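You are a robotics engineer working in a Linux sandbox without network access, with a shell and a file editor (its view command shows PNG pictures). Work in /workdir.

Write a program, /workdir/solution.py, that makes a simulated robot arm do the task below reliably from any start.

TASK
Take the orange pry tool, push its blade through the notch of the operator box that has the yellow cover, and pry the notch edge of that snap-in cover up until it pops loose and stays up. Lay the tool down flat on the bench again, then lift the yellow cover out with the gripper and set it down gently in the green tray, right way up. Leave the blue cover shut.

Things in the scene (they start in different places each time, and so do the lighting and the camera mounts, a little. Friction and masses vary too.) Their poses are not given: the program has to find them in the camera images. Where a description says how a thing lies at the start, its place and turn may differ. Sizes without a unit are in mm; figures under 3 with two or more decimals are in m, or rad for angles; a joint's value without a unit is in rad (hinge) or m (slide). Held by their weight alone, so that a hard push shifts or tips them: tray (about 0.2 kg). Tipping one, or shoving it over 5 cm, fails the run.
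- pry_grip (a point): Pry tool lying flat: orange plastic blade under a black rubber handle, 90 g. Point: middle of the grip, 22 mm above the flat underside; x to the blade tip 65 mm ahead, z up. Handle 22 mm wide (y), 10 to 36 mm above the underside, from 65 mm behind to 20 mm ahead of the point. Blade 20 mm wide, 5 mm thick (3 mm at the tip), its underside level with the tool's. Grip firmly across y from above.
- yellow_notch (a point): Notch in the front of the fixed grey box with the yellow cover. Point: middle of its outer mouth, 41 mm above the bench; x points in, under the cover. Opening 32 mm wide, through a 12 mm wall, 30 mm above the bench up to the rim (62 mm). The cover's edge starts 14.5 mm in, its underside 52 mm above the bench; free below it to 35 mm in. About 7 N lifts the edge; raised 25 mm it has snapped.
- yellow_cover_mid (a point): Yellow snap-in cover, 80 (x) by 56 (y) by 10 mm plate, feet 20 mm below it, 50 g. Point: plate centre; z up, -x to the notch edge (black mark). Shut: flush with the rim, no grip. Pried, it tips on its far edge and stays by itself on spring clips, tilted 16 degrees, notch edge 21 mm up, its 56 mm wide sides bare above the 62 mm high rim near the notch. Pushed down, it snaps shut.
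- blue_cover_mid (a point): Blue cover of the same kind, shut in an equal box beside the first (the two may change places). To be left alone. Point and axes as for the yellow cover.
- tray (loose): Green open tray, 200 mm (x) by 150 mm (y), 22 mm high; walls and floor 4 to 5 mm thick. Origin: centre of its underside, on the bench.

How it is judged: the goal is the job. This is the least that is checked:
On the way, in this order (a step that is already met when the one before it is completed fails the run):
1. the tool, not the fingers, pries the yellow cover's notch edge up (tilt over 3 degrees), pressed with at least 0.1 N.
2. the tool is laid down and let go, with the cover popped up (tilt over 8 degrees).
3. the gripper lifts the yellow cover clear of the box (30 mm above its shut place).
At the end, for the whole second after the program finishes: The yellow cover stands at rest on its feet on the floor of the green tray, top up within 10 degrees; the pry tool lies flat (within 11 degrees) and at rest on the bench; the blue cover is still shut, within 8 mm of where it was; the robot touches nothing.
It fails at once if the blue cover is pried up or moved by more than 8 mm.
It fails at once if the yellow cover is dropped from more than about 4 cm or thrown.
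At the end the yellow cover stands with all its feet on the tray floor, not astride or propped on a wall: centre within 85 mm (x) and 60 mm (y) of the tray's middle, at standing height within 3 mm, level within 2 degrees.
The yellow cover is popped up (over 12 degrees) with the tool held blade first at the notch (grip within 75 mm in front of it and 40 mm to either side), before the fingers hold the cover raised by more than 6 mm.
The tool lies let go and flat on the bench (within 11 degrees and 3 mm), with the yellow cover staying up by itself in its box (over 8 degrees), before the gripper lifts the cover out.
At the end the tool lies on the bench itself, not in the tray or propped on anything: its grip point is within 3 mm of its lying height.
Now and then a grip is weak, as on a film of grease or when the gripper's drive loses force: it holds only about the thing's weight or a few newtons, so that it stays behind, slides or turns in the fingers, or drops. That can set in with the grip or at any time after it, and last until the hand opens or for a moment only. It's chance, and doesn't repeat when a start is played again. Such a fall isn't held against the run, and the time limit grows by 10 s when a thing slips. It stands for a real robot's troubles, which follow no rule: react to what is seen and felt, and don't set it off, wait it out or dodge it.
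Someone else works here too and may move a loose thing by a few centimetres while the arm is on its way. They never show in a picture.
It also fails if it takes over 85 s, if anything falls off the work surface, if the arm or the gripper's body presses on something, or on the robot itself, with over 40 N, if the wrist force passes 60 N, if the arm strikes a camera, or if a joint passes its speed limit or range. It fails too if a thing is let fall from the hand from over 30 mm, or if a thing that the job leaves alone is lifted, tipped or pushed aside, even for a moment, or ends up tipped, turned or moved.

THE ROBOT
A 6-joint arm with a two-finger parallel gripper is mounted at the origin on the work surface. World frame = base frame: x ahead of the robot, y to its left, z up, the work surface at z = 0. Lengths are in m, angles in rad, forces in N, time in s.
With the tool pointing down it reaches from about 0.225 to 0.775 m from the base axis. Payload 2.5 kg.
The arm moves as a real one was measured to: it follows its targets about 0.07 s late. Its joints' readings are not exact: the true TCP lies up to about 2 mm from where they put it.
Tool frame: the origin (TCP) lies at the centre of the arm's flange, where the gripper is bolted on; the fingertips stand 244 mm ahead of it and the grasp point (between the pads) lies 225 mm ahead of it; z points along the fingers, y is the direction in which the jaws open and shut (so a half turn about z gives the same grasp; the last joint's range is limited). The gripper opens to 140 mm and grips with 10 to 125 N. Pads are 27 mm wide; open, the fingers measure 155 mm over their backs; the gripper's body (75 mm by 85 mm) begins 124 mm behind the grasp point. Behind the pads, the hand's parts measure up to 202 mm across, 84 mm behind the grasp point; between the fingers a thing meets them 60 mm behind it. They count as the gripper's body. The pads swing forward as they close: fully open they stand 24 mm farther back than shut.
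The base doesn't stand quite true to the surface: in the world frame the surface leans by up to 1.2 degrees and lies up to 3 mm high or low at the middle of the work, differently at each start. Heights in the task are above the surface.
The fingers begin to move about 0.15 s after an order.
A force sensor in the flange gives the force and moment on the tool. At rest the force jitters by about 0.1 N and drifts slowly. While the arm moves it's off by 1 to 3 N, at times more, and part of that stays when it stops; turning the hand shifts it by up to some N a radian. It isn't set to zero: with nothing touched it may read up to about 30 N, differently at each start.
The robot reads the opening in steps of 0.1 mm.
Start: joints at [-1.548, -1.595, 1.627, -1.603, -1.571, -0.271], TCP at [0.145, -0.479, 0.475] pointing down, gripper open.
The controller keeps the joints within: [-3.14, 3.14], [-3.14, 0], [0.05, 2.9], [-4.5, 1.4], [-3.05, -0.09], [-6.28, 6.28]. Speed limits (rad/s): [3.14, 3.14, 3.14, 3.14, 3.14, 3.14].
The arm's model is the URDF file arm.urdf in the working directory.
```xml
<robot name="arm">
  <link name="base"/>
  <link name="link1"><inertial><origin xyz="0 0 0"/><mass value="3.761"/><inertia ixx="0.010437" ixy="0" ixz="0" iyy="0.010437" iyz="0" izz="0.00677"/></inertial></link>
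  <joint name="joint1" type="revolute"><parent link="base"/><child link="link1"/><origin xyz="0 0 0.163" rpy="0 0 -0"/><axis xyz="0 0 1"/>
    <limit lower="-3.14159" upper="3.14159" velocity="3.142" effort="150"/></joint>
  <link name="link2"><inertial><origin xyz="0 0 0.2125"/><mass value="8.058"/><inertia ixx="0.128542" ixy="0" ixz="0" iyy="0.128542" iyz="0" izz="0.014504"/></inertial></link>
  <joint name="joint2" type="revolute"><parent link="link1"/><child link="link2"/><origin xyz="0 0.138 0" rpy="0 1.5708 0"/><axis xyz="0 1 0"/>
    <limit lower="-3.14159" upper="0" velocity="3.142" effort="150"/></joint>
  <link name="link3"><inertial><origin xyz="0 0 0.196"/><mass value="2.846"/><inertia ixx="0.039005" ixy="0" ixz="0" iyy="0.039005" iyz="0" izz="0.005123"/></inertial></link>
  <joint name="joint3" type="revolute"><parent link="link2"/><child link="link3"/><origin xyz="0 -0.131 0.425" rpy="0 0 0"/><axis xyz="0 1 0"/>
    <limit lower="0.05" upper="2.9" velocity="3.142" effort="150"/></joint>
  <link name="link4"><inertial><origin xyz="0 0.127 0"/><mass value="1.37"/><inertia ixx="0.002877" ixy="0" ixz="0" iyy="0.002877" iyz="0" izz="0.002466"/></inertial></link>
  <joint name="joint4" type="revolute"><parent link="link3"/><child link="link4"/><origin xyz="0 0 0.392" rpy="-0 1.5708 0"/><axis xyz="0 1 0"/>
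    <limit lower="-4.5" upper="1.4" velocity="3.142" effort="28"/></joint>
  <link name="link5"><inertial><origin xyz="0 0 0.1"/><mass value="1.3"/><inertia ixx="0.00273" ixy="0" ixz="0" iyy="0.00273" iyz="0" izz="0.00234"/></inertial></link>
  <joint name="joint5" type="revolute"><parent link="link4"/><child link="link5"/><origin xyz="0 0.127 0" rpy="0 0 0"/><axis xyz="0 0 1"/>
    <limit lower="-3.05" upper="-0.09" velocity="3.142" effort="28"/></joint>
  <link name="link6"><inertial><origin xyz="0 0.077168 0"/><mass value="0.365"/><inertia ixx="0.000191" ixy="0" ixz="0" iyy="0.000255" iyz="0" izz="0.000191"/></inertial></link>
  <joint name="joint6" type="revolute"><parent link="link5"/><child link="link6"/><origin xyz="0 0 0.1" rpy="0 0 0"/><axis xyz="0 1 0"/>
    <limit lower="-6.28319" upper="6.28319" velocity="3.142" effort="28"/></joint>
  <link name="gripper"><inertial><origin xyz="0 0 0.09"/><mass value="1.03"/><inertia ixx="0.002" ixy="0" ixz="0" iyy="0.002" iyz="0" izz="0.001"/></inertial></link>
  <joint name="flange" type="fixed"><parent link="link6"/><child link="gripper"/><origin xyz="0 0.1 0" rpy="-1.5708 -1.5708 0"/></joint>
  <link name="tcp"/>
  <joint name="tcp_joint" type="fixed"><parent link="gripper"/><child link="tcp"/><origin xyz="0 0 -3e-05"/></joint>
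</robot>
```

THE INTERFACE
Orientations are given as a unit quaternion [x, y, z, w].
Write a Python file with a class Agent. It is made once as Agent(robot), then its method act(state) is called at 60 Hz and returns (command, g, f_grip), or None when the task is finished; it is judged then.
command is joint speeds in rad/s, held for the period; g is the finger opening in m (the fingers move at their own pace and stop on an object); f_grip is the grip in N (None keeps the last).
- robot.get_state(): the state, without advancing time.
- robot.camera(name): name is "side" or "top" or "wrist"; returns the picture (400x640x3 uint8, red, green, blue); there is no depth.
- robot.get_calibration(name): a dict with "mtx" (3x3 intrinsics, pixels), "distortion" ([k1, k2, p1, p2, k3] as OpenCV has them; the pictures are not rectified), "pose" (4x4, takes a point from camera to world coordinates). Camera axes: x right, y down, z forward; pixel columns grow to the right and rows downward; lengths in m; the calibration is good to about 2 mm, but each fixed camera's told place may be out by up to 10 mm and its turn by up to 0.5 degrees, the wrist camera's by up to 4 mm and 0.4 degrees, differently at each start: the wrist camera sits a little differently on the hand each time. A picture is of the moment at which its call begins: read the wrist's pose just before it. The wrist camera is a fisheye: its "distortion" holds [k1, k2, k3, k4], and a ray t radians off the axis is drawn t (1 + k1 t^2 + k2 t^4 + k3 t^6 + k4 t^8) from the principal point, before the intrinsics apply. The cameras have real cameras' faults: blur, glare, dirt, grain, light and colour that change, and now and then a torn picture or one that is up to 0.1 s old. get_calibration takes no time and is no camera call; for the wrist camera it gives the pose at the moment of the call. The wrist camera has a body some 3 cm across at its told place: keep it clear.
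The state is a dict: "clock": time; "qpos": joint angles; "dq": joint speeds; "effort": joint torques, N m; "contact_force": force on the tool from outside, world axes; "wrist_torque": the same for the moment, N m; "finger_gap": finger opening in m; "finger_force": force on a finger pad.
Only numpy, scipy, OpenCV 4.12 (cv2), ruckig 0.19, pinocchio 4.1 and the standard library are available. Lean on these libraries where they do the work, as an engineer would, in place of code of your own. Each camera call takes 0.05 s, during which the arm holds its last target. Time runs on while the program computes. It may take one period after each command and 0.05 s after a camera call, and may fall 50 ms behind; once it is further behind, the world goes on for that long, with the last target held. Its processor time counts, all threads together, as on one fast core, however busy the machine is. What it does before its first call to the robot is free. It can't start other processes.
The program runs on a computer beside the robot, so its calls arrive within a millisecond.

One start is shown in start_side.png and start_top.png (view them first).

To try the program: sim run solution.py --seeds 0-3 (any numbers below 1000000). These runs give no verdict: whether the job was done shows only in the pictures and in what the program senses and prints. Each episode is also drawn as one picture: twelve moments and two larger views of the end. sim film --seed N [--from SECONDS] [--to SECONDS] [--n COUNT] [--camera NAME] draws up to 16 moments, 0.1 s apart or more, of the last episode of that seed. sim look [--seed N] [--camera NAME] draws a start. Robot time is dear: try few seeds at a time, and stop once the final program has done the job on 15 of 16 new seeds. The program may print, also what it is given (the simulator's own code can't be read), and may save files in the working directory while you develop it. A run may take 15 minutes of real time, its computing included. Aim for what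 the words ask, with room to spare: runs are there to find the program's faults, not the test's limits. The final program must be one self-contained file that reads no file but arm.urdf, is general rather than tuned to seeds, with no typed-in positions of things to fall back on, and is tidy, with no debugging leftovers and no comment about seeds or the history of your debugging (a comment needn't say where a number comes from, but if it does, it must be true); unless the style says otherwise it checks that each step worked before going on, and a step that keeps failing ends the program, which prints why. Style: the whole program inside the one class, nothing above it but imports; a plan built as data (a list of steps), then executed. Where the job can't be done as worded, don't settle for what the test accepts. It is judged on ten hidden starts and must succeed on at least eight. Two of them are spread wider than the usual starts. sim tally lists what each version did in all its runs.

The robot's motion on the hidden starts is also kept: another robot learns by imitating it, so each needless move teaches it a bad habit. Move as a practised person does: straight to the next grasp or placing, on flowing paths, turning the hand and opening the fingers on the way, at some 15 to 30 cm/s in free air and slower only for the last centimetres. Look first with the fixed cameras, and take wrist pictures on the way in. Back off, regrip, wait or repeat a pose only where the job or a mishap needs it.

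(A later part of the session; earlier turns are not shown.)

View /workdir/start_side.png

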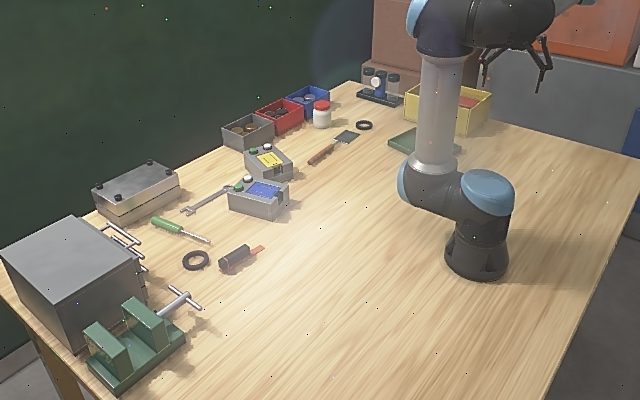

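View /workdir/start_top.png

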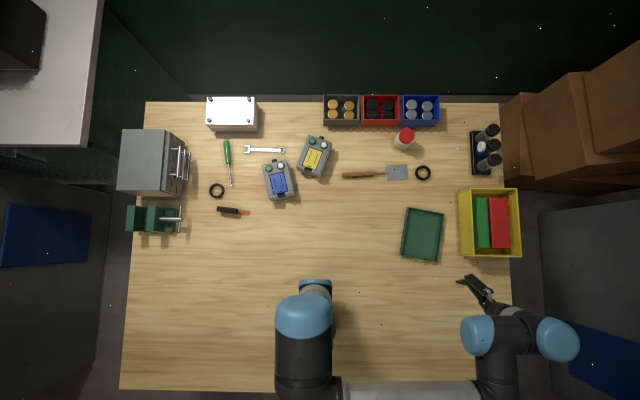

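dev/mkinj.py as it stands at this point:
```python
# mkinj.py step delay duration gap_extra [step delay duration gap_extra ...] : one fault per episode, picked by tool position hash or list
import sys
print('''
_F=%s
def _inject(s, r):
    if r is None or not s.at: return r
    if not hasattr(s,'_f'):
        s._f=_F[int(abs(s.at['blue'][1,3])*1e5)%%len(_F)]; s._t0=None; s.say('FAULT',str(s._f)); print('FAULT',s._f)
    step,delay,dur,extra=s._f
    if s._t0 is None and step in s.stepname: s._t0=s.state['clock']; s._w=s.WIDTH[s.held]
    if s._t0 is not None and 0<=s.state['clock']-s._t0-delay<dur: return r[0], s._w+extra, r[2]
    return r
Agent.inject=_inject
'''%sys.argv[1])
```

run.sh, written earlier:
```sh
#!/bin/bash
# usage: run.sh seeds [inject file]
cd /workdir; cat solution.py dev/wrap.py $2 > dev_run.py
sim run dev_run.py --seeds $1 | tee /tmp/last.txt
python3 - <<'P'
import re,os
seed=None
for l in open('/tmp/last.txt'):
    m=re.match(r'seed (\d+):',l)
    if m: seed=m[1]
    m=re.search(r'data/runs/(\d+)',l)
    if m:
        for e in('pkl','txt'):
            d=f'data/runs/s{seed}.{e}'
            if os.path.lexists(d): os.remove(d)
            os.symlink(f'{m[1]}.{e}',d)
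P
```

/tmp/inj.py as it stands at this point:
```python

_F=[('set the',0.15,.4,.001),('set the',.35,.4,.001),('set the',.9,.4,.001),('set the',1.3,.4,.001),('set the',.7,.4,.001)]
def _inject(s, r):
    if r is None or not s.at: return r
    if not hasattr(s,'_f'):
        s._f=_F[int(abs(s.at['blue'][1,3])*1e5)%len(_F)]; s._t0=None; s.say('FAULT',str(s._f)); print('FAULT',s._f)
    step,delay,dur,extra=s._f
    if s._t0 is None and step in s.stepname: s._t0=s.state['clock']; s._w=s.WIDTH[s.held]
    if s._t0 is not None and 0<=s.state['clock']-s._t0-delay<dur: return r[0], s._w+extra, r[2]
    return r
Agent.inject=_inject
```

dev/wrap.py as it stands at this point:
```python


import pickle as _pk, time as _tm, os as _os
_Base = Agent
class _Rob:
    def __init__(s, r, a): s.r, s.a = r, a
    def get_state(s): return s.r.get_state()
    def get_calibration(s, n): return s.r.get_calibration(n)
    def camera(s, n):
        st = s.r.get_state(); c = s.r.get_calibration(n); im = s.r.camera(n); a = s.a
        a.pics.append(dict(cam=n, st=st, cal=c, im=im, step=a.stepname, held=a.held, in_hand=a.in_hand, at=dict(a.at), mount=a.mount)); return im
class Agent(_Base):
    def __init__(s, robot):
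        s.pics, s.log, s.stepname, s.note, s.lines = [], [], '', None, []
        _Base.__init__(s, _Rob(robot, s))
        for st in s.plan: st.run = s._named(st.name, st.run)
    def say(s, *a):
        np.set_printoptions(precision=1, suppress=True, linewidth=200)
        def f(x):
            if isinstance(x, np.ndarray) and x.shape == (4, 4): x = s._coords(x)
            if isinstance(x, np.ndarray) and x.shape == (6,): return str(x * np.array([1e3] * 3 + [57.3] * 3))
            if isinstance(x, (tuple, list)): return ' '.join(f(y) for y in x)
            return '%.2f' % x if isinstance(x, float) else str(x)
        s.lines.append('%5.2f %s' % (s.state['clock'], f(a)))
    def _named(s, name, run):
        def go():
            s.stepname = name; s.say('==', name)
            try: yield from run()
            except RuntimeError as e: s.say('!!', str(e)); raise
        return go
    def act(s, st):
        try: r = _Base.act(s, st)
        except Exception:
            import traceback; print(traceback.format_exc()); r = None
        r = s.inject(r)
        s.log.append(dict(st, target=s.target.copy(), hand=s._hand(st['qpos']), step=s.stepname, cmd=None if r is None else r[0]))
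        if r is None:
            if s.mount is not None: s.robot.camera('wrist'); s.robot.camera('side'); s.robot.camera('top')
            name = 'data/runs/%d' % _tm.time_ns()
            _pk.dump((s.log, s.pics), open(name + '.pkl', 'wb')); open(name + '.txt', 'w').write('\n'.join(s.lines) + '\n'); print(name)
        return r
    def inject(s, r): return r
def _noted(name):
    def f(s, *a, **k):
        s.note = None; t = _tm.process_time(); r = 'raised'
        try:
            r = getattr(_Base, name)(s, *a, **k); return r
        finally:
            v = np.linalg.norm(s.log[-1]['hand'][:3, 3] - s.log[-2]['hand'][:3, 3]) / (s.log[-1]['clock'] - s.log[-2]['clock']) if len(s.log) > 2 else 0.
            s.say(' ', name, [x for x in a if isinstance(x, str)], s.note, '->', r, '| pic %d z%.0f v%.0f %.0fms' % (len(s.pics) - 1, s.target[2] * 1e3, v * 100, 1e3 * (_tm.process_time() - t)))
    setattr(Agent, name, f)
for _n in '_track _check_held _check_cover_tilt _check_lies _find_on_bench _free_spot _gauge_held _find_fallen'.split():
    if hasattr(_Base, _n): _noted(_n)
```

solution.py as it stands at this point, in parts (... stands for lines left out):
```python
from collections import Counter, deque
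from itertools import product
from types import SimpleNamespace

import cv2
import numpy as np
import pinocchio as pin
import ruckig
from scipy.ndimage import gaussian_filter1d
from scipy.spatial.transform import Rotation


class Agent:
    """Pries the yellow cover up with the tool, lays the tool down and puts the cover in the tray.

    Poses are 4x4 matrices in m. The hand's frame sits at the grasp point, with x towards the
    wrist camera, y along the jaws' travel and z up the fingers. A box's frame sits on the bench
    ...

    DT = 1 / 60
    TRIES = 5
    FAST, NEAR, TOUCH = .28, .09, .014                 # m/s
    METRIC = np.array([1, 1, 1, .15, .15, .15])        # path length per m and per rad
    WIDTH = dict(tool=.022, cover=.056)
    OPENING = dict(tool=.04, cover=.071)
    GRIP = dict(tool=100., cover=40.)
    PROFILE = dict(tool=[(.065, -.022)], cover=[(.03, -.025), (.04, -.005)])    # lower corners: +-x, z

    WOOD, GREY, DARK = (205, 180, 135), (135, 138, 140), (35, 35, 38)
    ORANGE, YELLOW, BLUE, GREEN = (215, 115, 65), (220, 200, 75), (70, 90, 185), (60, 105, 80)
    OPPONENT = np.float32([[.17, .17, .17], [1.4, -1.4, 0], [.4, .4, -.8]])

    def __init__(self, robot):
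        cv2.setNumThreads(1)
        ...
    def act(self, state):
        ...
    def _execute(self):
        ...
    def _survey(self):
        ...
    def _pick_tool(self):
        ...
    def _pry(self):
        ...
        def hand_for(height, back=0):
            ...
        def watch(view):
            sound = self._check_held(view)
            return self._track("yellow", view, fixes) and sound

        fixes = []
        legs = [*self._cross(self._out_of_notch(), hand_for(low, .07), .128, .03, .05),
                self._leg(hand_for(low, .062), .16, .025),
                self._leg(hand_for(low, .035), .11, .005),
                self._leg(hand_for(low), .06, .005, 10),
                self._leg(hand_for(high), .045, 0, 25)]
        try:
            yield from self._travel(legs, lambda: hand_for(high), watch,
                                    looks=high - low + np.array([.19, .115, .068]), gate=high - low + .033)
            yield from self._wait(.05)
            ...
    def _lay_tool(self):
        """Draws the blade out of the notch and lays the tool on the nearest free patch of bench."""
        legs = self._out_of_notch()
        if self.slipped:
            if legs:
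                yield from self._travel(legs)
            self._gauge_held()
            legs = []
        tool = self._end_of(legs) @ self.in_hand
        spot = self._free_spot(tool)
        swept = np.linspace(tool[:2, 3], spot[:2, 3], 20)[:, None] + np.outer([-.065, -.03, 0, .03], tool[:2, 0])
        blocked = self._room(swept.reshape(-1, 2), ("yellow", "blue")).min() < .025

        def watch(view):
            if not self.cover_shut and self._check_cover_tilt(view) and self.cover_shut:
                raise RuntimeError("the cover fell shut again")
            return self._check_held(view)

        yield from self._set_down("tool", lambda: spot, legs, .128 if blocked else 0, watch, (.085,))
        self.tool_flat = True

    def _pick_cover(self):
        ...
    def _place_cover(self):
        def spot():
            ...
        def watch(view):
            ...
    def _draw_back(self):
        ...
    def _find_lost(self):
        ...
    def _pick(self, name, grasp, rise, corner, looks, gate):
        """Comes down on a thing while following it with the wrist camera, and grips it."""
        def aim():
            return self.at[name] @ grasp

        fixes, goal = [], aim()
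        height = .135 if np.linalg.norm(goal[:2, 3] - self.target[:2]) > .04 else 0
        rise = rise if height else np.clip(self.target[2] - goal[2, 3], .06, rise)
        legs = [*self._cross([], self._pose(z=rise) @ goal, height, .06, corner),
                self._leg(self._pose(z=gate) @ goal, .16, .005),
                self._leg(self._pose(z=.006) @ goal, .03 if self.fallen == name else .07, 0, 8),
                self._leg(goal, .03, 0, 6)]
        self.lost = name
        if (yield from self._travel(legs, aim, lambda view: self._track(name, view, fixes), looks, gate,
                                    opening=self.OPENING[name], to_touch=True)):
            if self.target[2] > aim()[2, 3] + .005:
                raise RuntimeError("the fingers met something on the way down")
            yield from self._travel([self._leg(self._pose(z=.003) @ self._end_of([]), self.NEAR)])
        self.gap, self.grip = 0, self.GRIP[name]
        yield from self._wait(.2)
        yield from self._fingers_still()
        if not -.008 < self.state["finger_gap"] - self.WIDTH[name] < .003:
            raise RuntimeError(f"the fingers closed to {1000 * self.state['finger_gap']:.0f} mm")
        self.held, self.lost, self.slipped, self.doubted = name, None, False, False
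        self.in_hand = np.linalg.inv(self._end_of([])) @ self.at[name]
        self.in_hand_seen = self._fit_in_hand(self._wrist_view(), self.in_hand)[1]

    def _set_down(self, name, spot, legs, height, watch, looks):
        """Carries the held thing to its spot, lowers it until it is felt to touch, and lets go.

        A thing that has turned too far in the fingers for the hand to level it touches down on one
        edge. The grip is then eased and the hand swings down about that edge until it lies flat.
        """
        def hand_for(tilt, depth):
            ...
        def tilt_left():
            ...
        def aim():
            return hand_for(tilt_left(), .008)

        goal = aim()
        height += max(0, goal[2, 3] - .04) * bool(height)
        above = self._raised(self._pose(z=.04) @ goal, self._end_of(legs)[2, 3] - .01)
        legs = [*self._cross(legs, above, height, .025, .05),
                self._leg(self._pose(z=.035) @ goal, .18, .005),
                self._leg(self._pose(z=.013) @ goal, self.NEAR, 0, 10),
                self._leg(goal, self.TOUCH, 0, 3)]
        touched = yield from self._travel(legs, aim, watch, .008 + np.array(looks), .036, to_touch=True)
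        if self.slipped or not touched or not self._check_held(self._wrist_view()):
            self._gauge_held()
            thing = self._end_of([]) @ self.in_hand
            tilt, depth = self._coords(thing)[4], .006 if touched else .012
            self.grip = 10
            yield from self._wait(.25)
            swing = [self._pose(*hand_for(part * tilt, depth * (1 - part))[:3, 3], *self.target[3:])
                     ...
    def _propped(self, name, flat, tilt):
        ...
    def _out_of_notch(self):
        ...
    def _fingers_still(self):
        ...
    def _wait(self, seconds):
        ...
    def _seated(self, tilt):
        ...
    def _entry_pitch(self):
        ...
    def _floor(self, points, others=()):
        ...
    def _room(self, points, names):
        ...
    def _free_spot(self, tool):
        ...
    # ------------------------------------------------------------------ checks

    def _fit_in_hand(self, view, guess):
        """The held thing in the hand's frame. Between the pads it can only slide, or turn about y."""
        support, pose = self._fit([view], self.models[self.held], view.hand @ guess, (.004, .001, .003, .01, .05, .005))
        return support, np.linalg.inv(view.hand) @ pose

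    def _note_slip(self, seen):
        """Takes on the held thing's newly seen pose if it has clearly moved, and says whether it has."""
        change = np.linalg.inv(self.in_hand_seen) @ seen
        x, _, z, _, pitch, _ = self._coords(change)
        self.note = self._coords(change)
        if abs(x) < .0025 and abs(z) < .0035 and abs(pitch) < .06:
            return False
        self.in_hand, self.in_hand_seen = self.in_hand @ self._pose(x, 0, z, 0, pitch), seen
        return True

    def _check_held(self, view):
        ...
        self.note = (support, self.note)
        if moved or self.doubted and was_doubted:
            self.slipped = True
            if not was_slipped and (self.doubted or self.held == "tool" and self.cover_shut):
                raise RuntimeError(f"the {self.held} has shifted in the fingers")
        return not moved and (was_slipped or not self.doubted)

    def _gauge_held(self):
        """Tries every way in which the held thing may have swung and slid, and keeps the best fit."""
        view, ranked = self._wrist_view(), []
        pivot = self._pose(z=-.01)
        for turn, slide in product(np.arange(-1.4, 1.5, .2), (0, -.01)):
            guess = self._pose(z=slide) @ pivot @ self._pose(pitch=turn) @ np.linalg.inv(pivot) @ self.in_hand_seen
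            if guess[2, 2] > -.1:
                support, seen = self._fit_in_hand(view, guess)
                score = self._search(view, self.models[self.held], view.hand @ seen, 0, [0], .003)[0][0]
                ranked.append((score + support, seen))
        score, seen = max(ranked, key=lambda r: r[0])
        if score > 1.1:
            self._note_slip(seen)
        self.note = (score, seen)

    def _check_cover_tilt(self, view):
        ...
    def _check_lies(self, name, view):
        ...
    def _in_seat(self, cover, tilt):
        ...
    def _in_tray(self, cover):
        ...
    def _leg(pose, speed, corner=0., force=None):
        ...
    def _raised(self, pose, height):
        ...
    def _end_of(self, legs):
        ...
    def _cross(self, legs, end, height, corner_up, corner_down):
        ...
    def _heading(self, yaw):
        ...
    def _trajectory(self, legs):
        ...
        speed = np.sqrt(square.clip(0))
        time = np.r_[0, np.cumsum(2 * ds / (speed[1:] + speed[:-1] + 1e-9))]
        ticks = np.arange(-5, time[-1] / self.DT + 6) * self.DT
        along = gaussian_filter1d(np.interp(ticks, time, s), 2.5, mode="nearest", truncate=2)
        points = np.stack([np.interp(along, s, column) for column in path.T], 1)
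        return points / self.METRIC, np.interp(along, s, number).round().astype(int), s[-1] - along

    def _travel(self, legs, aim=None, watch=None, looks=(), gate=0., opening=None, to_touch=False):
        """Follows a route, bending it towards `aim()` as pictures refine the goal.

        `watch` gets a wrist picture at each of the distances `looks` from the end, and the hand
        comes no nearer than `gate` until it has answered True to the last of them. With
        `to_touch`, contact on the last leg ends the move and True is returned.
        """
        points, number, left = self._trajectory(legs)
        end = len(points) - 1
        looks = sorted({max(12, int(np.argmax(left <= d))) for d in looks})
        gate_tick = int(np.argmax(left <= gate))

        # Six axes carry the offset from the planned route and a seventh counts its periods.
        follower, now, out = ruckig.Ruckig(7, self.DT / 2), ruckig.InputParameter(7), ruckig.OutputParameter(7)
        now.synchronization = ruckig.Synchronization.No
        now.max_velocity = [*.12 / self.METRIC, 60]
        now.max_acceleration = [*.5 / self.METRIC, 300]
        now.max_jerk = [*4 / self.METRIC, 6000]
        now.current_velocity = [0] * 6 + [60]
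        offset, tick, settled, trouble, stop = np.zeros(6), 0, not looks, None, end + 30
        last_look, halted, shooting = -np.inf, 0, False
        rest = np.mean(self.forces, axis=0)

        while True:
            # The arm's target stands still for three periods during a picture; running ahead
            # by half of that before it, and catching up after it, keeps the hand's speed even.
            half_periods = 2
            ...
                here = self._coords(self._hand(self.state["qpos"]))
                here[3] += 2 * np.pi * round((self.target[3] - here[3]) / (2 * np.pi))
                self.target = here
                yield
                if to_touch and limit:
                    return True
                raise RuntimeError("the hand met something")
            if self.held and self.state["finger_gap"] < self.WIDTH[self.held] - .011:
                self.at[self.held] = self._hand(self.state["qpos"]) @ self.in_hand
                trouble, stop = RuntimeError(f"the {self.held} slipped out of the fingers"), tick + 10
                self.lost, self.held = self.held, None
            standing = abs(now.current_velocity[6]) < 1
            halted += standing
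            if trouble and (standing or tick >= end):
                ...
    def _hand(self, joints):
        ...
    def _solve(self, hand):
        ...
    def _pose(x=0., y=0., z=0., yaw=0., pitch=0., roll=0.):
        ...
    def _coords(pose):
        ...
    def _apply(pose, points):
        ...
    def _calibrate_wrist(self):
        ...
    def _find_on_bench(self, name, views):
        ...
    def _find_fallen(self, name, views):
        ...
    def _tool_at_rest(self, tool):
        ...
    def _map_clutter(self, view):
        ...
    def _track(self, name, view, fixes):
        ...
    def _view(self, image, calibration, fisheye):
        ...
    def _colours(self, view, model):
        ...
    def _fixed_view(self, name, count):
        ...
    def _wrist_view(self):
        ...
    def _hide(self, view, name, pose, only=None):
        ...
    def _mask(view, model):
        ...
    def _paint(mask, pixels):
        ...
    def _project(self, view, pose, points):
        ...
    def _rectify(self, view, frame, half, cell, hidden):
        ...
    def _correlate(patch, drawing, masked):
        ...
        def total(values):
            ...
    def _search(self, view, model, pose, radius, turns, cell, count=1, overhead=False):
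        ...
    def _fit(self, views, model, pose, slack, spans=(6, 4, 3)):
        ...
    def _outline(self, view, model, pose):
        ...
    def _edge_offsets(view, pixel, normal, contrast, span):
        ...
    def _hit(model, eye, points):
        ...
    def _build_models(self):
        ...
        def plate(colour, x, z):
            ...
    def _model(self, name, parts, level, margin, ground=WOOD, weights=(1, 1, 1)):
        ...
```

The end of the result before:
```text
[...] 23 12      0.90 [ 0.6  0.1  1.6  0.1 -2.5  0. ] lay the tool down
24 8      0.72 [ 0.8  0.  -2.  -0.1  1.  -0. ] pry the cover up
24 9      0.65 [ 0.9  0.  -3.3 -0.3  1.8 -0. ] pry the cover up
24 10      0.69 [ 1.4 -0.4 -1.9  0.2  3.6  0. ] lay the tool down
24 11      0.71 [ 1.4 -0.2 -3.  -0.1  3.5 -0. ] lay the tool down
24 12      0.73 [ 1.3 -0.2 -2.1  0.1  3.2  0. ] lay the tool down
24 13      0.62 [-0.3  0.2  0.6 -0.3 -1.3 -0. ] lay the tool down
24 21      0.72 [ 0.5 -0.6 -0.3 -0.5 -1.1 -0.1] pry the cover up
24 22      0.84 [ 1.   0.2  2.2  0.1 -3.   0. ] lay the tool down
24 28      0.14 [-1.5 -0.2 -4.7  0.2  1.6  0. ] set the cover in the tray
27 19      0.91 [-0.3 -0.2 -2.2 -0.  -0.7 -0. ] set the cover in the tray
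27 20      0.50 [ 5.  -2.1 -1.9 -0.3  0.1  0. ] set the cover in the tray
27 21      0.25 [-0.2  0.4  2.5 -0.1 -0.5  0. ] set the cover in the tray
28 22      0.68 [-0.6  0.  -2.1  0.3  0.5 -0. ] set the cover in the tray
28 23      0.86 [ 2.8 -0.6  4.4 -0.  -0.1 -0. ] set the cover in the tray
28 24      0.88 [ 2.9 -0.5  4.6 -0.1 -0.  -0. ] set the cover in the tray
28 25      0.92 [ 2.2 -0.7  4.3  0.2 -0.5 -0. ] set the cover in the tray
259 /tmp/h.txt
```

```bash
cd /workdir && cat > /tmp/e.py <<'E'
exec(open('dev/ed.py').read())
rep('''        self.in_hand = np.linalg.inv(self._end_of([])) @ self.at[name]
        self.in_hand_seen = self._fit_in_hand(self._wrist_view(), self.in_hand)[1]
''','''        self.in_hand = np.linalg.inv(self._end_of([])) @ self.at[name]
        view = self._wrist_view()
        _, seen = self._search(view, self.models[name], view.hand @ self.in_hand, .03, [0], .002)[0]
        support, self.in_hand_seen = self._fit_in_hand(view, np.linalg.inv(view.hand) @ seen)
        if support > .7:
            self.in_hand = self.in_hand @ self._pose(self._coords(np.linalg.inv(self.in_hand) @ self.in_hand_seen)[0])
        else:
            self.in_hand_seen = self._fit_in_hand(view, self.in_hand)[1]
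''')
between('    def _note_slip(','    def _gauge_held','''    def _slip_to(self, seen):
        """How the held thing has slid and turned if it is seen at this pose; None if not clearly."""
        x, _, z, _, pitch, _ = self._coords(np.linalg.inv(self.in_hand_seen) @ seen)
        self.note = np.array([x, 0, z, 0, pitch, 0])
        return self._pose(x, 0, z, 0, pitch) if abs(x) > .0025 or abs(z) > .0035 or abs(pitch) > .06 else None

    def _note_slip(self, seen):
        if (slip := self._slip_to(seen)) is not None:
            self.in_hand, self.in_hand_seen, self.doubted = self.in_hand @ slip, seen, False

    def _check_held(self, view):
        """True if the held thing sits as last seen; it takes two pictures in a row to show a slip.

        Raises at a slip that calls for a new start.
        """
        support, seen = self._fit_in_hand(view, self.in_hand_seen)
        unclear, was_doubted, was_slipped = support < .65, self.doubted, self.slipped
        self.doubted = unclear or self._slip_to(seen) is not None
        self.note = (support, self.note)
        if not (self.doubted and was_doubted):
            return not self.doubted
        self.slipped = True
        if not unclear:
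            self._note_slip(seen)
        if not was_slipped and (unclear or self.held == "tool" and self.cover_shut):
            raise RuntimeError(f"the {self.held} has shifted in the fingers")
        return unclear

''')
rep('from scipy.spatial.transform import Rotation\n','')
save()
E
python3 /tmp/e.py; grep -n Rotation solution.py
cat > dev/mkinj.py <<'E'
# mkinj.py "[(step, delay, duration, gap_extra or None, force or None), ...]": the fault ends when the hand opens
import sys
print('''
_F=%s
def _inject(s, r):
    if r is None or not s.at: return r
    if not hasattr(s,'_f'):
        s._f=_F[int(abs(s.at['blue'][1,3])*1e5)%%len(_F)]; s._t0=None; s._over=False; s.say('FAULT',str(s._f)); print('FAULT',s._f)
    step,delay,dur,extra,force=s._f
    if s._t0 is None and step in s.stepname: s._t0=s.state['clock']; s._w=s.WIDTH[s.held]; s._g=s.state['finger_gap']
    if s._t0 is not None and r[1]>0: s._over=True
    if s._t0 is not None and not s._over and 0<=s.state['clock']-s._t0-delay<dur: return r[0], r[1] if extra is None else s._w+extra, force or r[2]
    return r
Agent.inject=_inject
'''%sys.argv[1])
E
python3 dev/mkinj.py "[('pry',0,99,None,1)]" > /tmp/inj.py; dev/run.sh 29-30 /tmp/inj.py; cut -c1-190 data/runs/s29.txt | tail -n +6
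```

```text
889:            spin = cv2.getRotationMatrix2D((centre, centre), np.degrees(turn), 1)
seed 29: ran (20.86 s, 0.23 s of it while the program computed)
  peaks (forces smoothed over 0.04 s; joint_speed as a share of its limit): {'wrist_N': 15.8, 'joint_speed': 0.27}
  printed:
    FAULT ('pry', 0, 99, None, 1)
    Done: the cover stands in the tray and the tool lies on the bench.
    data/runs/1799218060538113701
seed 30: ran (20.54 s, 0.31 s of it while the program computed)
  peaks (forces smoothed over 0.04 s; joint_speed as a share of its limit): {'wrist_N': 10.98, 'joint_speed': 0.78}
  printed:
    FAULT ('pry', 0, 99, None, 1)
    Done: the cover stands in the tray and the tool lies on the bench.
    data/runs/1799218055129847574
seed 29 drawn, picture: /workdir/pics/film_43_29.png
seed 30 drawn, picture: /workdir/pics/film_43_30.png
2 run
 0.02 == pick up the tool
 0.02 FAULT ('pry', 0, 99, None, 1)
 4.17   _track tool 0.88 0.77 [439.7 305.5  15.4 143.9  -0.    0.1] -> False | pic 4 z166 v20 28ms
 4.54   _track tool 0.87 0.98 [440.3 305.   15.9 144.    0.1   0.2] -> True | pic 5 z115 v18 31ms
 4.83   _track tool 0.92 0.96 [440.4 305.1  16.2 143.9   0.1   0.3] -> True | pic 6 z70 v16 32ms
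 5.96 == pry the cover up
 8.21   _check_held  0.93 [-0.3  0.  -0.5  0.   0.4  0. ] -> True | pic 8 z128 v21 8ms
 8.21   _track yellow 0.88 0.87 [460.8 -26.9   1.4  22.1  -0.4  -0.1] -> False | pic 8 z128 v21 24ms
 8.51   _check_held  0.93 [-0.   0.   0.3  0.  -0.7  0. ] -> True | pic 9 z122 v17 8ms
 8.51   _track yellow 0.89 0.85 [460.  -26.9   0.6  21.7  -0.4  -0.1] -> True | pic 9 z122 v17 24ms
 8.79   _check_held  0.91 [ 0.1  0.   0.4  0.  -0.7  0. ] -> True | pic 10 z81 v16 8ms
 8.79   _track yellow 0.85 0.97 [458.7 -25.2   1.9  21.9   0.1  -0.3] -> True | pic 10 z81 v16 20ms
10.54   _check_cover_tilt  0.94 [58.3  0.9 70.3 -0.6 21.5 -0.3] -> True | pic 11 z104 v0 11ms
10.54 == lay the tool down
10.54   _free_spot  None -> [340.5 -77.6  23.4  21.9  -0.    0. ] | pic 11 z104 v0 8ms
11.22   _check_cover_tilt  0.93 [55.8  1.3 68.5 -0.5 17.1 -0.3] -> True | pic 12 z101 v13 10ms
11.22   _check_held  0.92 [ 0.   0.   0.5  0.  -0.8  0. ] -> True | pic 12 z101 v13 7ms
12.21   _check_held  0.93 [-0.1  0.  -0.1  0.  -0.1  0. ] -> True | pic 13 z33 v1 8ms
12.56   _check_lies tool 0.94 [-0.2  0.1 -0.6  0.1  0.4 -0.8] -> None | pic 14 z33 v0 12ms
12.56 == pick up the cover
13.68   _track cover 0.98 0.93 [512.9  -3.4  70.1  21.5  15.8  -0.2] -> False | pic 15 z135 v26 16ms
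13.91   _track cover 0.97 0.91 [512.2  -4.1  71.6  21.3  16.   -0. ] -> True | pic 16 z130 v23 12ms
15.01 == set the cover in the tray
16.99   _check_held  1.00 [ 0.4  0.  -3.2  0.   0.1  0. ] -> True | pic 18 z148 v28 4ms
16.99   _track tray 0.93 1.00 [ 388.2 -417.9    8.7    6.8    0.1   -0. ] -> False | pic 18 z148 v28 27ms
17.39   _check_held  1.00 [ 0.6  0.  -2.3  0.   0.5  0. ] -> True | pic 19 z111 v15 4ms
17.39   _track tray 0.91 0.95 [ 387.4 -417.     9.1    6.5    0.1   -0.2] -> True | pic 19 z111 v15 27ms
18.01   _check_held  1.00 [ 0.5  0.  -1.7  0.   0.3  0. ] -> True | pic 20 z52 v3 4ms
18.36   _check_lies cover 1.00 [ 0.1  0.4 -1.9  0.1  0.5 -0.8] -> None | pic 21 z52 v0 12ms
18.36 == draw back and check
19.36   _check_lies cover 1.00 [ 0.5 -0.2  0.7 -0.2 -0.3 -1. ] -> None | pic 22 z132 v0 12ms
```

```bash
cd /workdir && python3 - <<'E'
import pickle,numpy as np
for s in (29,19,8):
    L,P=pickle.load(open(f'data/runs/s{s}.pkl','rb'))
    print(s,[(round(l['clock'],1),round(l['finger_gap']*1e3,1),round(float(l['finger_force']),1)) for l in L[300:1200:25]])
E
```

```text
29 [(5.6, 40.0, 0.0), (6.0, 18.8, 70.2), (6.5, 18.8, 69.7), (6.9, 18.8, 69.7), (7.3, 18.8, 69.7), (7.7, 18.8, 69.7), (8.1, 18.8, 69.7), (8.6, 18.8, 69.7), (9.1, 18.8, 69.7), (9.5, 18.8, 69.7), (9.9, 18.8, 68.6), (10.4, 18.8, 69.6), (10.8, 18.8, 69.6), (11.3, 18.8, 69.6), (11.7, 18.8, 69.6), (12.1, 18.8, 69.6), (12.6, 36.0, 0.0), (13.1, 36.0, 0.0), (13.5, 71.0, 0.0), (14.0, 71.0, 0.0), (14.4, 71.0, 0.0), (14.8, 71.0, 0.0), (15.3, 56.0, 1.4), (15.7, 53.2, 47.2), (16.1, 53.2, 47.2), (16.5, 53.2, 47.2), (17.0, 53.2, 47.2), (17.5, 53.2, 47.2), (17.9, 53.2, 47.2), (18.4, 70.0, 0.0), (18.8, 70.0, 0.0), (19.2, 70.0, 0.0)]
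19 [(5.6, 42.0, 0.0), (6.0, 42.0, 0.0), (6.4, 17.5, 97.7), (6.9, 17.5, 97.7), (7.3, 17.5, 97.7), (7.7, 17.5, 97.7), (8.1, 17.5, 97.7), (8.6, 17.5, 97.7), (9.1, 17.5, 97.7), (9.5, 17.5, 97.7), (9.9, 23.0, 0.0), (10.3, 0.0, 0.0), (10.8, 42.0, 0.0), (11.2, 42.0, 0.0), (12.0, 42.0, 0.0), (12.5, 42.0, 0.0), (13.0, 42.0, 0.0), (13.4, 42.0, 0.0), (13.9, 17.5, 97.7), (14.3, 17.4, 97.7), (14.8, 17.4, 97.7), (15.3, 17.4, 97.8), (15.7, 17.4, 97.8), (16.1, 17.4, 97.8), (16.5, 17.4, 98.8), (17.0, 17.4, 98.8), (17.4, 17.4, 98.8), (17.9, 17.4, 98.8), (18.3, 17.4, 98.8), (18.7, 17.4, 98.8), (19.2, 35.6, 0.0), (19.7, 36.0, 0.0), (20.1, 75.8, 0.0), (20.6, 76.0, 0.0), (21.0, 76.0, 0.0), (21.4, 66.0, 0.0)]
8 [(5.8, 39.7, 0.0), (6.3, 17.7, 97.7), (6.7, 17.7, 97.7), (7.1, 17.7, 97.7), (7.5, 17.7, 97.7), (8.0, 17.7, 97.7), (8.5, 17.7, 97.8), (9.0, 17.7, 97.8), (9.4, 17.7, 97.8), (9.8, 17.7, 98.8), (10.2, 17.7, 98.8), (10.7, 17.7, 98.8), (11.2, 17.7, 98.8), (11.6, 17.7, 98.8), (12.0, 17.7, 98.8), (12.4, 17.7, 99.1), (12.9, 36.0, 0.0), (13.3, 41.9, 0.0), (13.8, 76.0, 0.0), (14.2, 76.0, 0.0), (14.7, 76.0, 0.0), (15.1, 53.8, 41.8), (15.6, 53.8, 41.8), (16.0, 53.8, 41.8), (16.4, 53.8, 41.8), (16.9, 53.2, 46.9), (17.3, 53.2, 46.9), (17.8, 53.2, 46.9), (18.2, 69.9, 0.0), (18.7, 70.0, 0.0), (19.1, 70.0, 0.0)]
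```

```bash
cd /workdir && python3 - <<'E'
import pickle,numpy as np,glob,os
for f in sorted(glob.glob('data/runs/1*.pkl')):
    t=open(f[:-3]+'txt').read()
    if 'FAULT' in t or '!!' not in t: continue
    L,P=pickle.load(open(f,'rb'))
    print(f);print([l for l in t.split('\n') if '!!' in l])
    print([(round(l['clock'],1),round(l['finger_gap']*1e3,1),round(float(l['finger_force']),1),round(l['hand'][2,3]*1e3)) for l in L[270:450:6]])
E
```

```text
data/runs/1799216495309812999.pkl
[' 6.10 !! the tool slipped out of the fingers', ' 6.12 !! lost', ' 6.13 !! lost', ' 6.15 !! lost', ' 6.17 !! lost', ' 6.18 !! lost']
[(5.2, 23.8, 0.0, 22), (5.4, 18.0, 97.6, 23), (5.5, 18.0, 97.9, 23), (5.6, 21.7, 7.6, 25), (5.7, 21.7, 5.8, 34), (5.8, 21.6, 3.4, 49), (5.9, 0.2, 0.0, 69), (6.0, 0.0, 0.0, 88), (6.1, 0.0, 0.0, 101), (6.2, 0.0, 0.0, 104)]
```

```bash
cd /workdir && python3 - <<'E'
import pickle,numpy as np,glob
for f in sorted(glob.glob('data/runs/1*.pkl')):
    L,P=pickle.load(open(f,'rb'));t=open(f[:-3]+'txt').read()
    ev=[];hi=False
    for i,l in enumerate(L):
        F=float(l['finger_force'])
        if F>30: hi=True
        elif hi and F<15:
            hi=False
            seg=L[i:i+45]
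            if sum(0.1<float(x['finger_force'])<15 for x in seg)>3:
                print(f,'FAULT' in t,l['step'],[(round(x['clock'],2),round(x['finger_gap']*1e3,1),round(float(x['finger_force']),1),round(x['hand'][2,3]*1e3)) for x in seg[::3]])
E
```

```text
data/runs/1799216472319769861.pkl False set the cover in the tray [(16.55, 55.3, 13.4, 145), (16.6, 55.8, 4.9, 145), (16.65, 53.2, 46.9, 145), (16.7, 53.2, 46.9, 145), (16.75, 53.2, 46.9, 145), (16.85, 53.2, 46.9, 145), (16.9, 53.2, 46.9, 145), (16.95, 53.2, 46.9, 145), (17.0, 53.2, 46.9, 145), (17.05, 53.2, 46.9, 145), (17.15, 53.2, 46.9, 144), (17.2, 53.2, 46.9, 142), (17.25, 53.2, 46.9, 139), (17.3, 53.2, 46.9, 134), (17.35, 53.2, 46.9, 127)]
data/runs/1799216495309812999.pkl False pry the cover up [(5.53, 21.5, 11.0, 24), (5.58, 21.7, 7.2, 26), (5.63, 21.7, 6.4, 30), (5.68, 21.7, 5.5, 36), (5.73, 21.7, 4.5, 43), (5.78, 21.0, 0.3, 52), (5.83, 2.5, 0.0, 62), (5.88, 0.1, 0.0, 72), (5.93, 0.0, 0.0, 82), (5.98, 0.0, 0.0, 91), (6.03, 0.0, 0.0, 98), (6.08, 0.0, 0.0, 102), (6.13, 0.0, 0.0, 104), (6.18, 0.0, 0.0, 104)]
data/runs/1799217160309363327.pkl True set the cover in the tray [(22.73, 55.3, 13.5, 148), (22.77, 55.7, 6.5, 148), (22.82, 53.1, 46.6, 148), (22.88, 53.1, 46.6, 148), (22.93, 53.1, 46.6, 148), (22.98, 53.1, 46.6, 148), (23.02, 53.1, 46.6, 148), (23.07, 53.1, 46.6, 148), (23.12, 53.1, 46.6, 148), (23.18, 53.1, 46.6, 148), (23.23, 53.1, 46.6, 148), (23.27, 53.1, 46.6, 148), (23.32, 53.1, 46.6, 148), (23.38, 53.1, 46.6, 148), (23.43, 53.1, 46.6, 148)]
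data/runs/1799217356260931108.pkl True set the cover in the tray [(37.37, 55.2, 14.2, 36), (37.42, 55.3, 11.1, 36), (37.47, 55.3, 10.5, 36), (37.52, 55.3, 10.5, 36), (37.57, 55.3, 10.5, 37), (37.62, 55.3, 10.4, 38), (37.67, 55.3, 10.4, 39), (37.72, 55.3, 10.4, 39), (37.77, 55.3, 10.4, 38), (37.82, 55.3, 10.4, 37), (37.87, 55.3, 10.4, 35), (37.92, 55.3, 10.4, 34), (37.97, 55.3, 10.4, 33), (38.02, 55.3, 10.4, 32), (38.07, 55.3, 10.4, 32)]
data/runs/1799217413506396670.pkl True look for what is missing [(17.68, 76.0, 10.9, 93), (17.73, 76.0, 6.8, 93), (17.78, 76.0, 7.7, 93), (17.83, 76.1, 7.9, 93), (17.88, 76.1, 8.0, 93), (17.93, 76.1, 8.0, 93), (17.98, 76.1, 6.9, 93), (18.03, 76.1, 2.5, 93), (18.08, 76.1, 0.0, 94), (18.13, 76.1, 0.0, 97), (18.18, 76.1, 0.0, 101), (18.23, 76.1, 0.0, 107), (18.28, 76.1, 0.0, 115), (18.33, 76.1, 0.0, 123), (18.38, 76.1, 0.0, 130)]
data/runs/1799217413506396670.pkl True look for what is missing [(20.23, 76.0, 12.5, 83), (20.28, 76.0, 2.6, 84), (20.33, 76.0, 3.0, 84), (20.38, 76.0, 3.4, 84), (20.43, 76.0, 3.5, 84), (20.48, 76.0, 3.6, 84), (20.53, 76.0, 3.2, 84), (20.58, 76.0, 1.0, 84), (20.63, 76.0, 0.0, 85), (20.68, 76.0, 0.0, 87), (20.73, 76.0, 0.0, 91), (20.78, 76.0, 0.0, 97), (20.83, 76.0, 0.0, 104), (20.88, 76.0, 0.0, 111), (20.93, 76.0, 0.0, 119)]
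data/runs/1799217413506396670.pkl True look for what is missing [(22.64, 76.0, 8.0, 85), (22.69, 76.0, 4.9, 85), (22.74, 76.0, 5.7, 85), (22.79, 76.1, 5.8, 85), (22.84, 76.1, 5.9, 85), (22.89, 76.1, 5.9, 85), (22.94, 76.1, 4.8, 85), (22.99, 76.1, 0.9, 85), (23.04, 76.1, 0.0, 86), (23.09, 76.1, 0.0, 89), (23.14, 76.1, 0.0, 93), (23.19, 76.1, 0.0, 100), (23.24, 76.1, 0.0, 107), (23.29, 76.1, 0.0, 115), (23.34, 76.1, 0.0, 123)]
data/runs/1799217424719531417.pkl True set the cover in the tray [(17.72, 55.7, 9.4, 139), (17.77, 56.9, 0.0, 132), (17.82, 57.0, 0.0, 125), (17.92, 57.0, 0.0, 106), (17.97, 57.0, 0.0, 99), (18.02, 57.0, 0.0, 90), (18.12, 57.0, 0.0, 78), (18.17, 47.0, 0.0, 76), (18.22, 34.6, 0.0, 77), (18.27, 22.2, 0.0, 79), (18.32, 9.7, 0.8, 80), (18.37, 0.7, 3.3, 80), (18.42, 6.3, 2.0, 80), (18.47, 18.5, 2.8, 80), (18.52, 31.0, 1.6, 80)]
data/runs/1799217739392355606.pkl True set the cover in the tray [(14.68, 55.5, 8.0, 148), (14.73, 53.1, 46.7, 148), (14.78, 53.1, 46.5, 148), (14.83, 53.1, 46.5, 148), (14.88, 55.3, 13.0, 148), (14.93, 56.9, 0.0, 148), (14.98, 57.0, 0.0, 148), (15.03, 57.0, 0.0, 148), (15.08, 57.0, 0.0, 148), (15.13, 57.0, 0.0, 148), (15.18, 57.0, 0.0, 148), (15.23, 57.0, 0.0, 148), (15.28, 54.7, 0.0, 148), (15.33, 42.9, 0.0, 148), (15.38, 30.5, 0.0, 148)]
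data/runs/1799217776359081058.pkl True look for what is missing [(25.12, 39.5, 8.7, 95), (25.18, 51.1, 0.0, 94), (25.23, 63.6, 0.0, 93), (25.27, 70.7, 0.0, 92), (25.32, 71.0, 0.0, 92), (25.38, 71.0, 0.0, 92), (25.43, 71.0, 0.0, 92), (25.48, 71.0, 0.0, 93), (25.52, 71.0, 0.0, 94), (25.57, 71.0, 0.0, 97), (25.62, 71.0, 0.0, 102), (25.68, 71.0, 0.0, 108), (25.73, 71.0, 0.0, 115), (25.77, 71.0, 0.0, 121), (25.82, 71.0, 0.0, 125)]
data/runs/1799218060538113701.pkl True set the cover in the tray [(15.22, 55.3, 13.2, 87), (15.28, 55.9, 2.5, 89), (15.32, 53.2, 47.1, 92), (15.38, 53.2, 47.1, 98), (15.43, 53.2, 47.1, 105), (15.47, 53.2, 47.1, 113), (15.53, 53.2, 47.1, 122), (15.57, 53.2, 47.1, 131), (15.62, 53.2, 47.2, 139), (15.68, 53.2, 47.2, 144), (15.72, 53.2, 47.2, 147), (15.78, 53.2, 47.2, 148), (15.82, 53.2, 47.2, 148), (15.88, 53.2, 47.2, 148), (15.93, 53.2, 47.2, 148)]
```

```bash
cd /workdir && cat > /tmp/e.py <<'E'
exec(open('dev/ed.py').read())
rep('''            self.grip = 10
            yield from self._wait(.25)
''','''            if abs(tilt) > .1:
                self.gap = self.state["finger_gap"] + max(0, self.state["finger_force"] - 8) / self.PAD_STIFFNESS
                yield from self._wait(.25)
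''')
rep('''    GRIP = dict(tool=100., cover=40.)
''','''    GRIP = dict(tool=100., cover=40.)
    PAD_STIFFNESS = 20e3                               # N per m of opening
''')
rep('''gate=high - low + .033)
''','''gate=high - low + .033, firm=True)
''')
rep("opening=None, to_touch=False):","opening=None, to_touch=False, firm=False):")
rep('''        `to_touch`, contact on the last leg ends the move and True is returned.
''','''        `to_touch`, contact on the last legs ends the move and True is returned. With `firm`, a
        grip that has lost its force is trouble.
''')
rep("last_look, halted, shooting = -np.inf, 0, False","last_look, halted, limp, shooting = -np.inf, 0, 0, False")
rep('''            if self.held and self.state["finger_gap"] <''','''            limp = limp + 1 if firm and self.state["finger_force"] < 15 else 0
            if limp > 12 and not trouble:
                trouble, stop = RuntimeError("the grip has lost its force"), tick + 10
            if self.held and self.state["finger_gap"] <''')
rep('''                yield from self._travel(legs)
            self._gauge_held()
''','''                yield from self._travel(legs)
                self._check_cover_tilt(self._wrist_view())
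            self._gauge_held()
''')
save()
E
python3 /tmp/e.py
python3 - <<'E'
s=open('/workdir/dev/wrap.py').read()
s=s.replace("        try: r = _Base.act(s, st)","        if getattr(s,'_fake',0): st=dict(st,finger_force=60.)\n        try: r = _Base.act(s, st)")
open('/workdir/dev/wrap.py','w').write(s)
E
cat > dev/mkinj.py <<'E'
# mkinj.py "[(step, delay, duration, pad force, hide it), ...]": the fault ends when the hand opens
import sys
print('''
_F=%s
def _inject(s, r):
    s._fake=0
    if r is None or not s.at: return r
    if not hasattr(s,'_f'):
        s._f=_F[int(abs(s.at['blue'][1,3])*1e5)%%len(_F)]; s._t0=None; s._g=None; s._over=False; s.say('FAULT',str(s._f)); print('FAULT',s._f)
    step,delay,dur,force,hide=s._f
    if s._t0 is None and step in s.stepname: s._t0=s.state['clock']; s._w=s.WIDTH[s.held]
    if s._t0 is not None and r[1]>s._w+.005: s._over=True
    if s._t0 is not None and not s._over and 0<=s.state['clock']-s._t0-delay<dur:
        F=s.log[-1]['finger_force'] if not hide else s.robot.r.get_state()['finger_force']
        if s._g is None: s._g=s._w-.0001-force/20e3; s._n=0
        s._n+=1
        if s._n>20 and F<.05: s._z=getattr(s,'_z',0)+1
        if getattr(s,'_z',0)>5: s._over=True
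        s._fake=hide
        return r[0], s._g, r[2]
    return r
Agent.inject=_inject
'''%sys.argv[1])
E
python3 dev/mkinj.py "[('pry',0.5,99,4,1),('pry',1.,99,4,0)]" > /tmp/inj.py; dev/run.sh 31-34 /tmp/inj.py
```

```text
seed 31: ran (35.61 s, 0.92 s of it while the program computed)
  peaks (forces smoothed over 0.04 s; joint_speed as a share of its limit): {'wrist_N': 20.39, 'joint_speed': 0.5}; upsets: ['pry_tool was moved 18 mm at 4.1 s']
  printed:
    FAULT ('pry', 0.5, 99, 4, 1)
    Could not pry the cover up: the cover did not come up.
    Could not pry the cover up: the tool slipped out of the fingers.
    Done: the cover stands in the tray and the tool lies on the bench.
    data/runs/1799218289475897126
seed 32: ran (31.22 s, 1.03 s of it while the program computed)
  peaks (forces smoothed over 0.04 s; joint_speed as a share of its limit): {'wrist_N': 13.7, 'joint_speed': 0.84}
  printed:
    FAULT ('pry', 0.5, 99, 4, 1)
    Could not pry the cover up: the cover did not come up.
    Could not set the cover in the tray: the cover slipped out of the fingers.
    Done: the cover stands in the tray and the tool lies on the bench.
    data/runs/1799218274519646106
seed 33: ran (26.02 s, 0.58 s of it while the program computed)
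  peaks (forces smoothed over 0.04 s; joint_speed as a share of its limit): {'wrist_N': 12.5, 'joint_speed': 0.54}; upsets: ['pry_tool was moved 18 mm at 3.4 s']
  printed:
    FAULT ('pry', 1.0, 99, 4, 0)
    Could not pry the cover up: the grip has lost its force.
    Done: the cover stands in the tray and the tool lies on the bench.
    data/runs/1799218253817725470
seed 34: ran (28.97 s, 0.62 s of it while the program computed)
  peaks (forces smoothed over 0.04 s; joint_speed as a share of its limit): {'wrist_N': 15.9, 'joint_speed': 0.48}
  printed:
    FAULT ('pry', 0.5, 99, 4, 1)
    Could not pry the cover up: the cover did not come up.
    Done: the cover stands in the tray and the tool lies on the bench.
    data/runs/1799218262515198023
seed 31 drawn, picture: /workdir/pics/film_47_31.png
seed 32 drawn, picture: /workdir/pics/film_47_32.png
seed 33 drawn, picture: /workdir/pics/film_47_33.png
seed 34 drawn, picture: /workdir/pics/film_47_34.png
4 run
```

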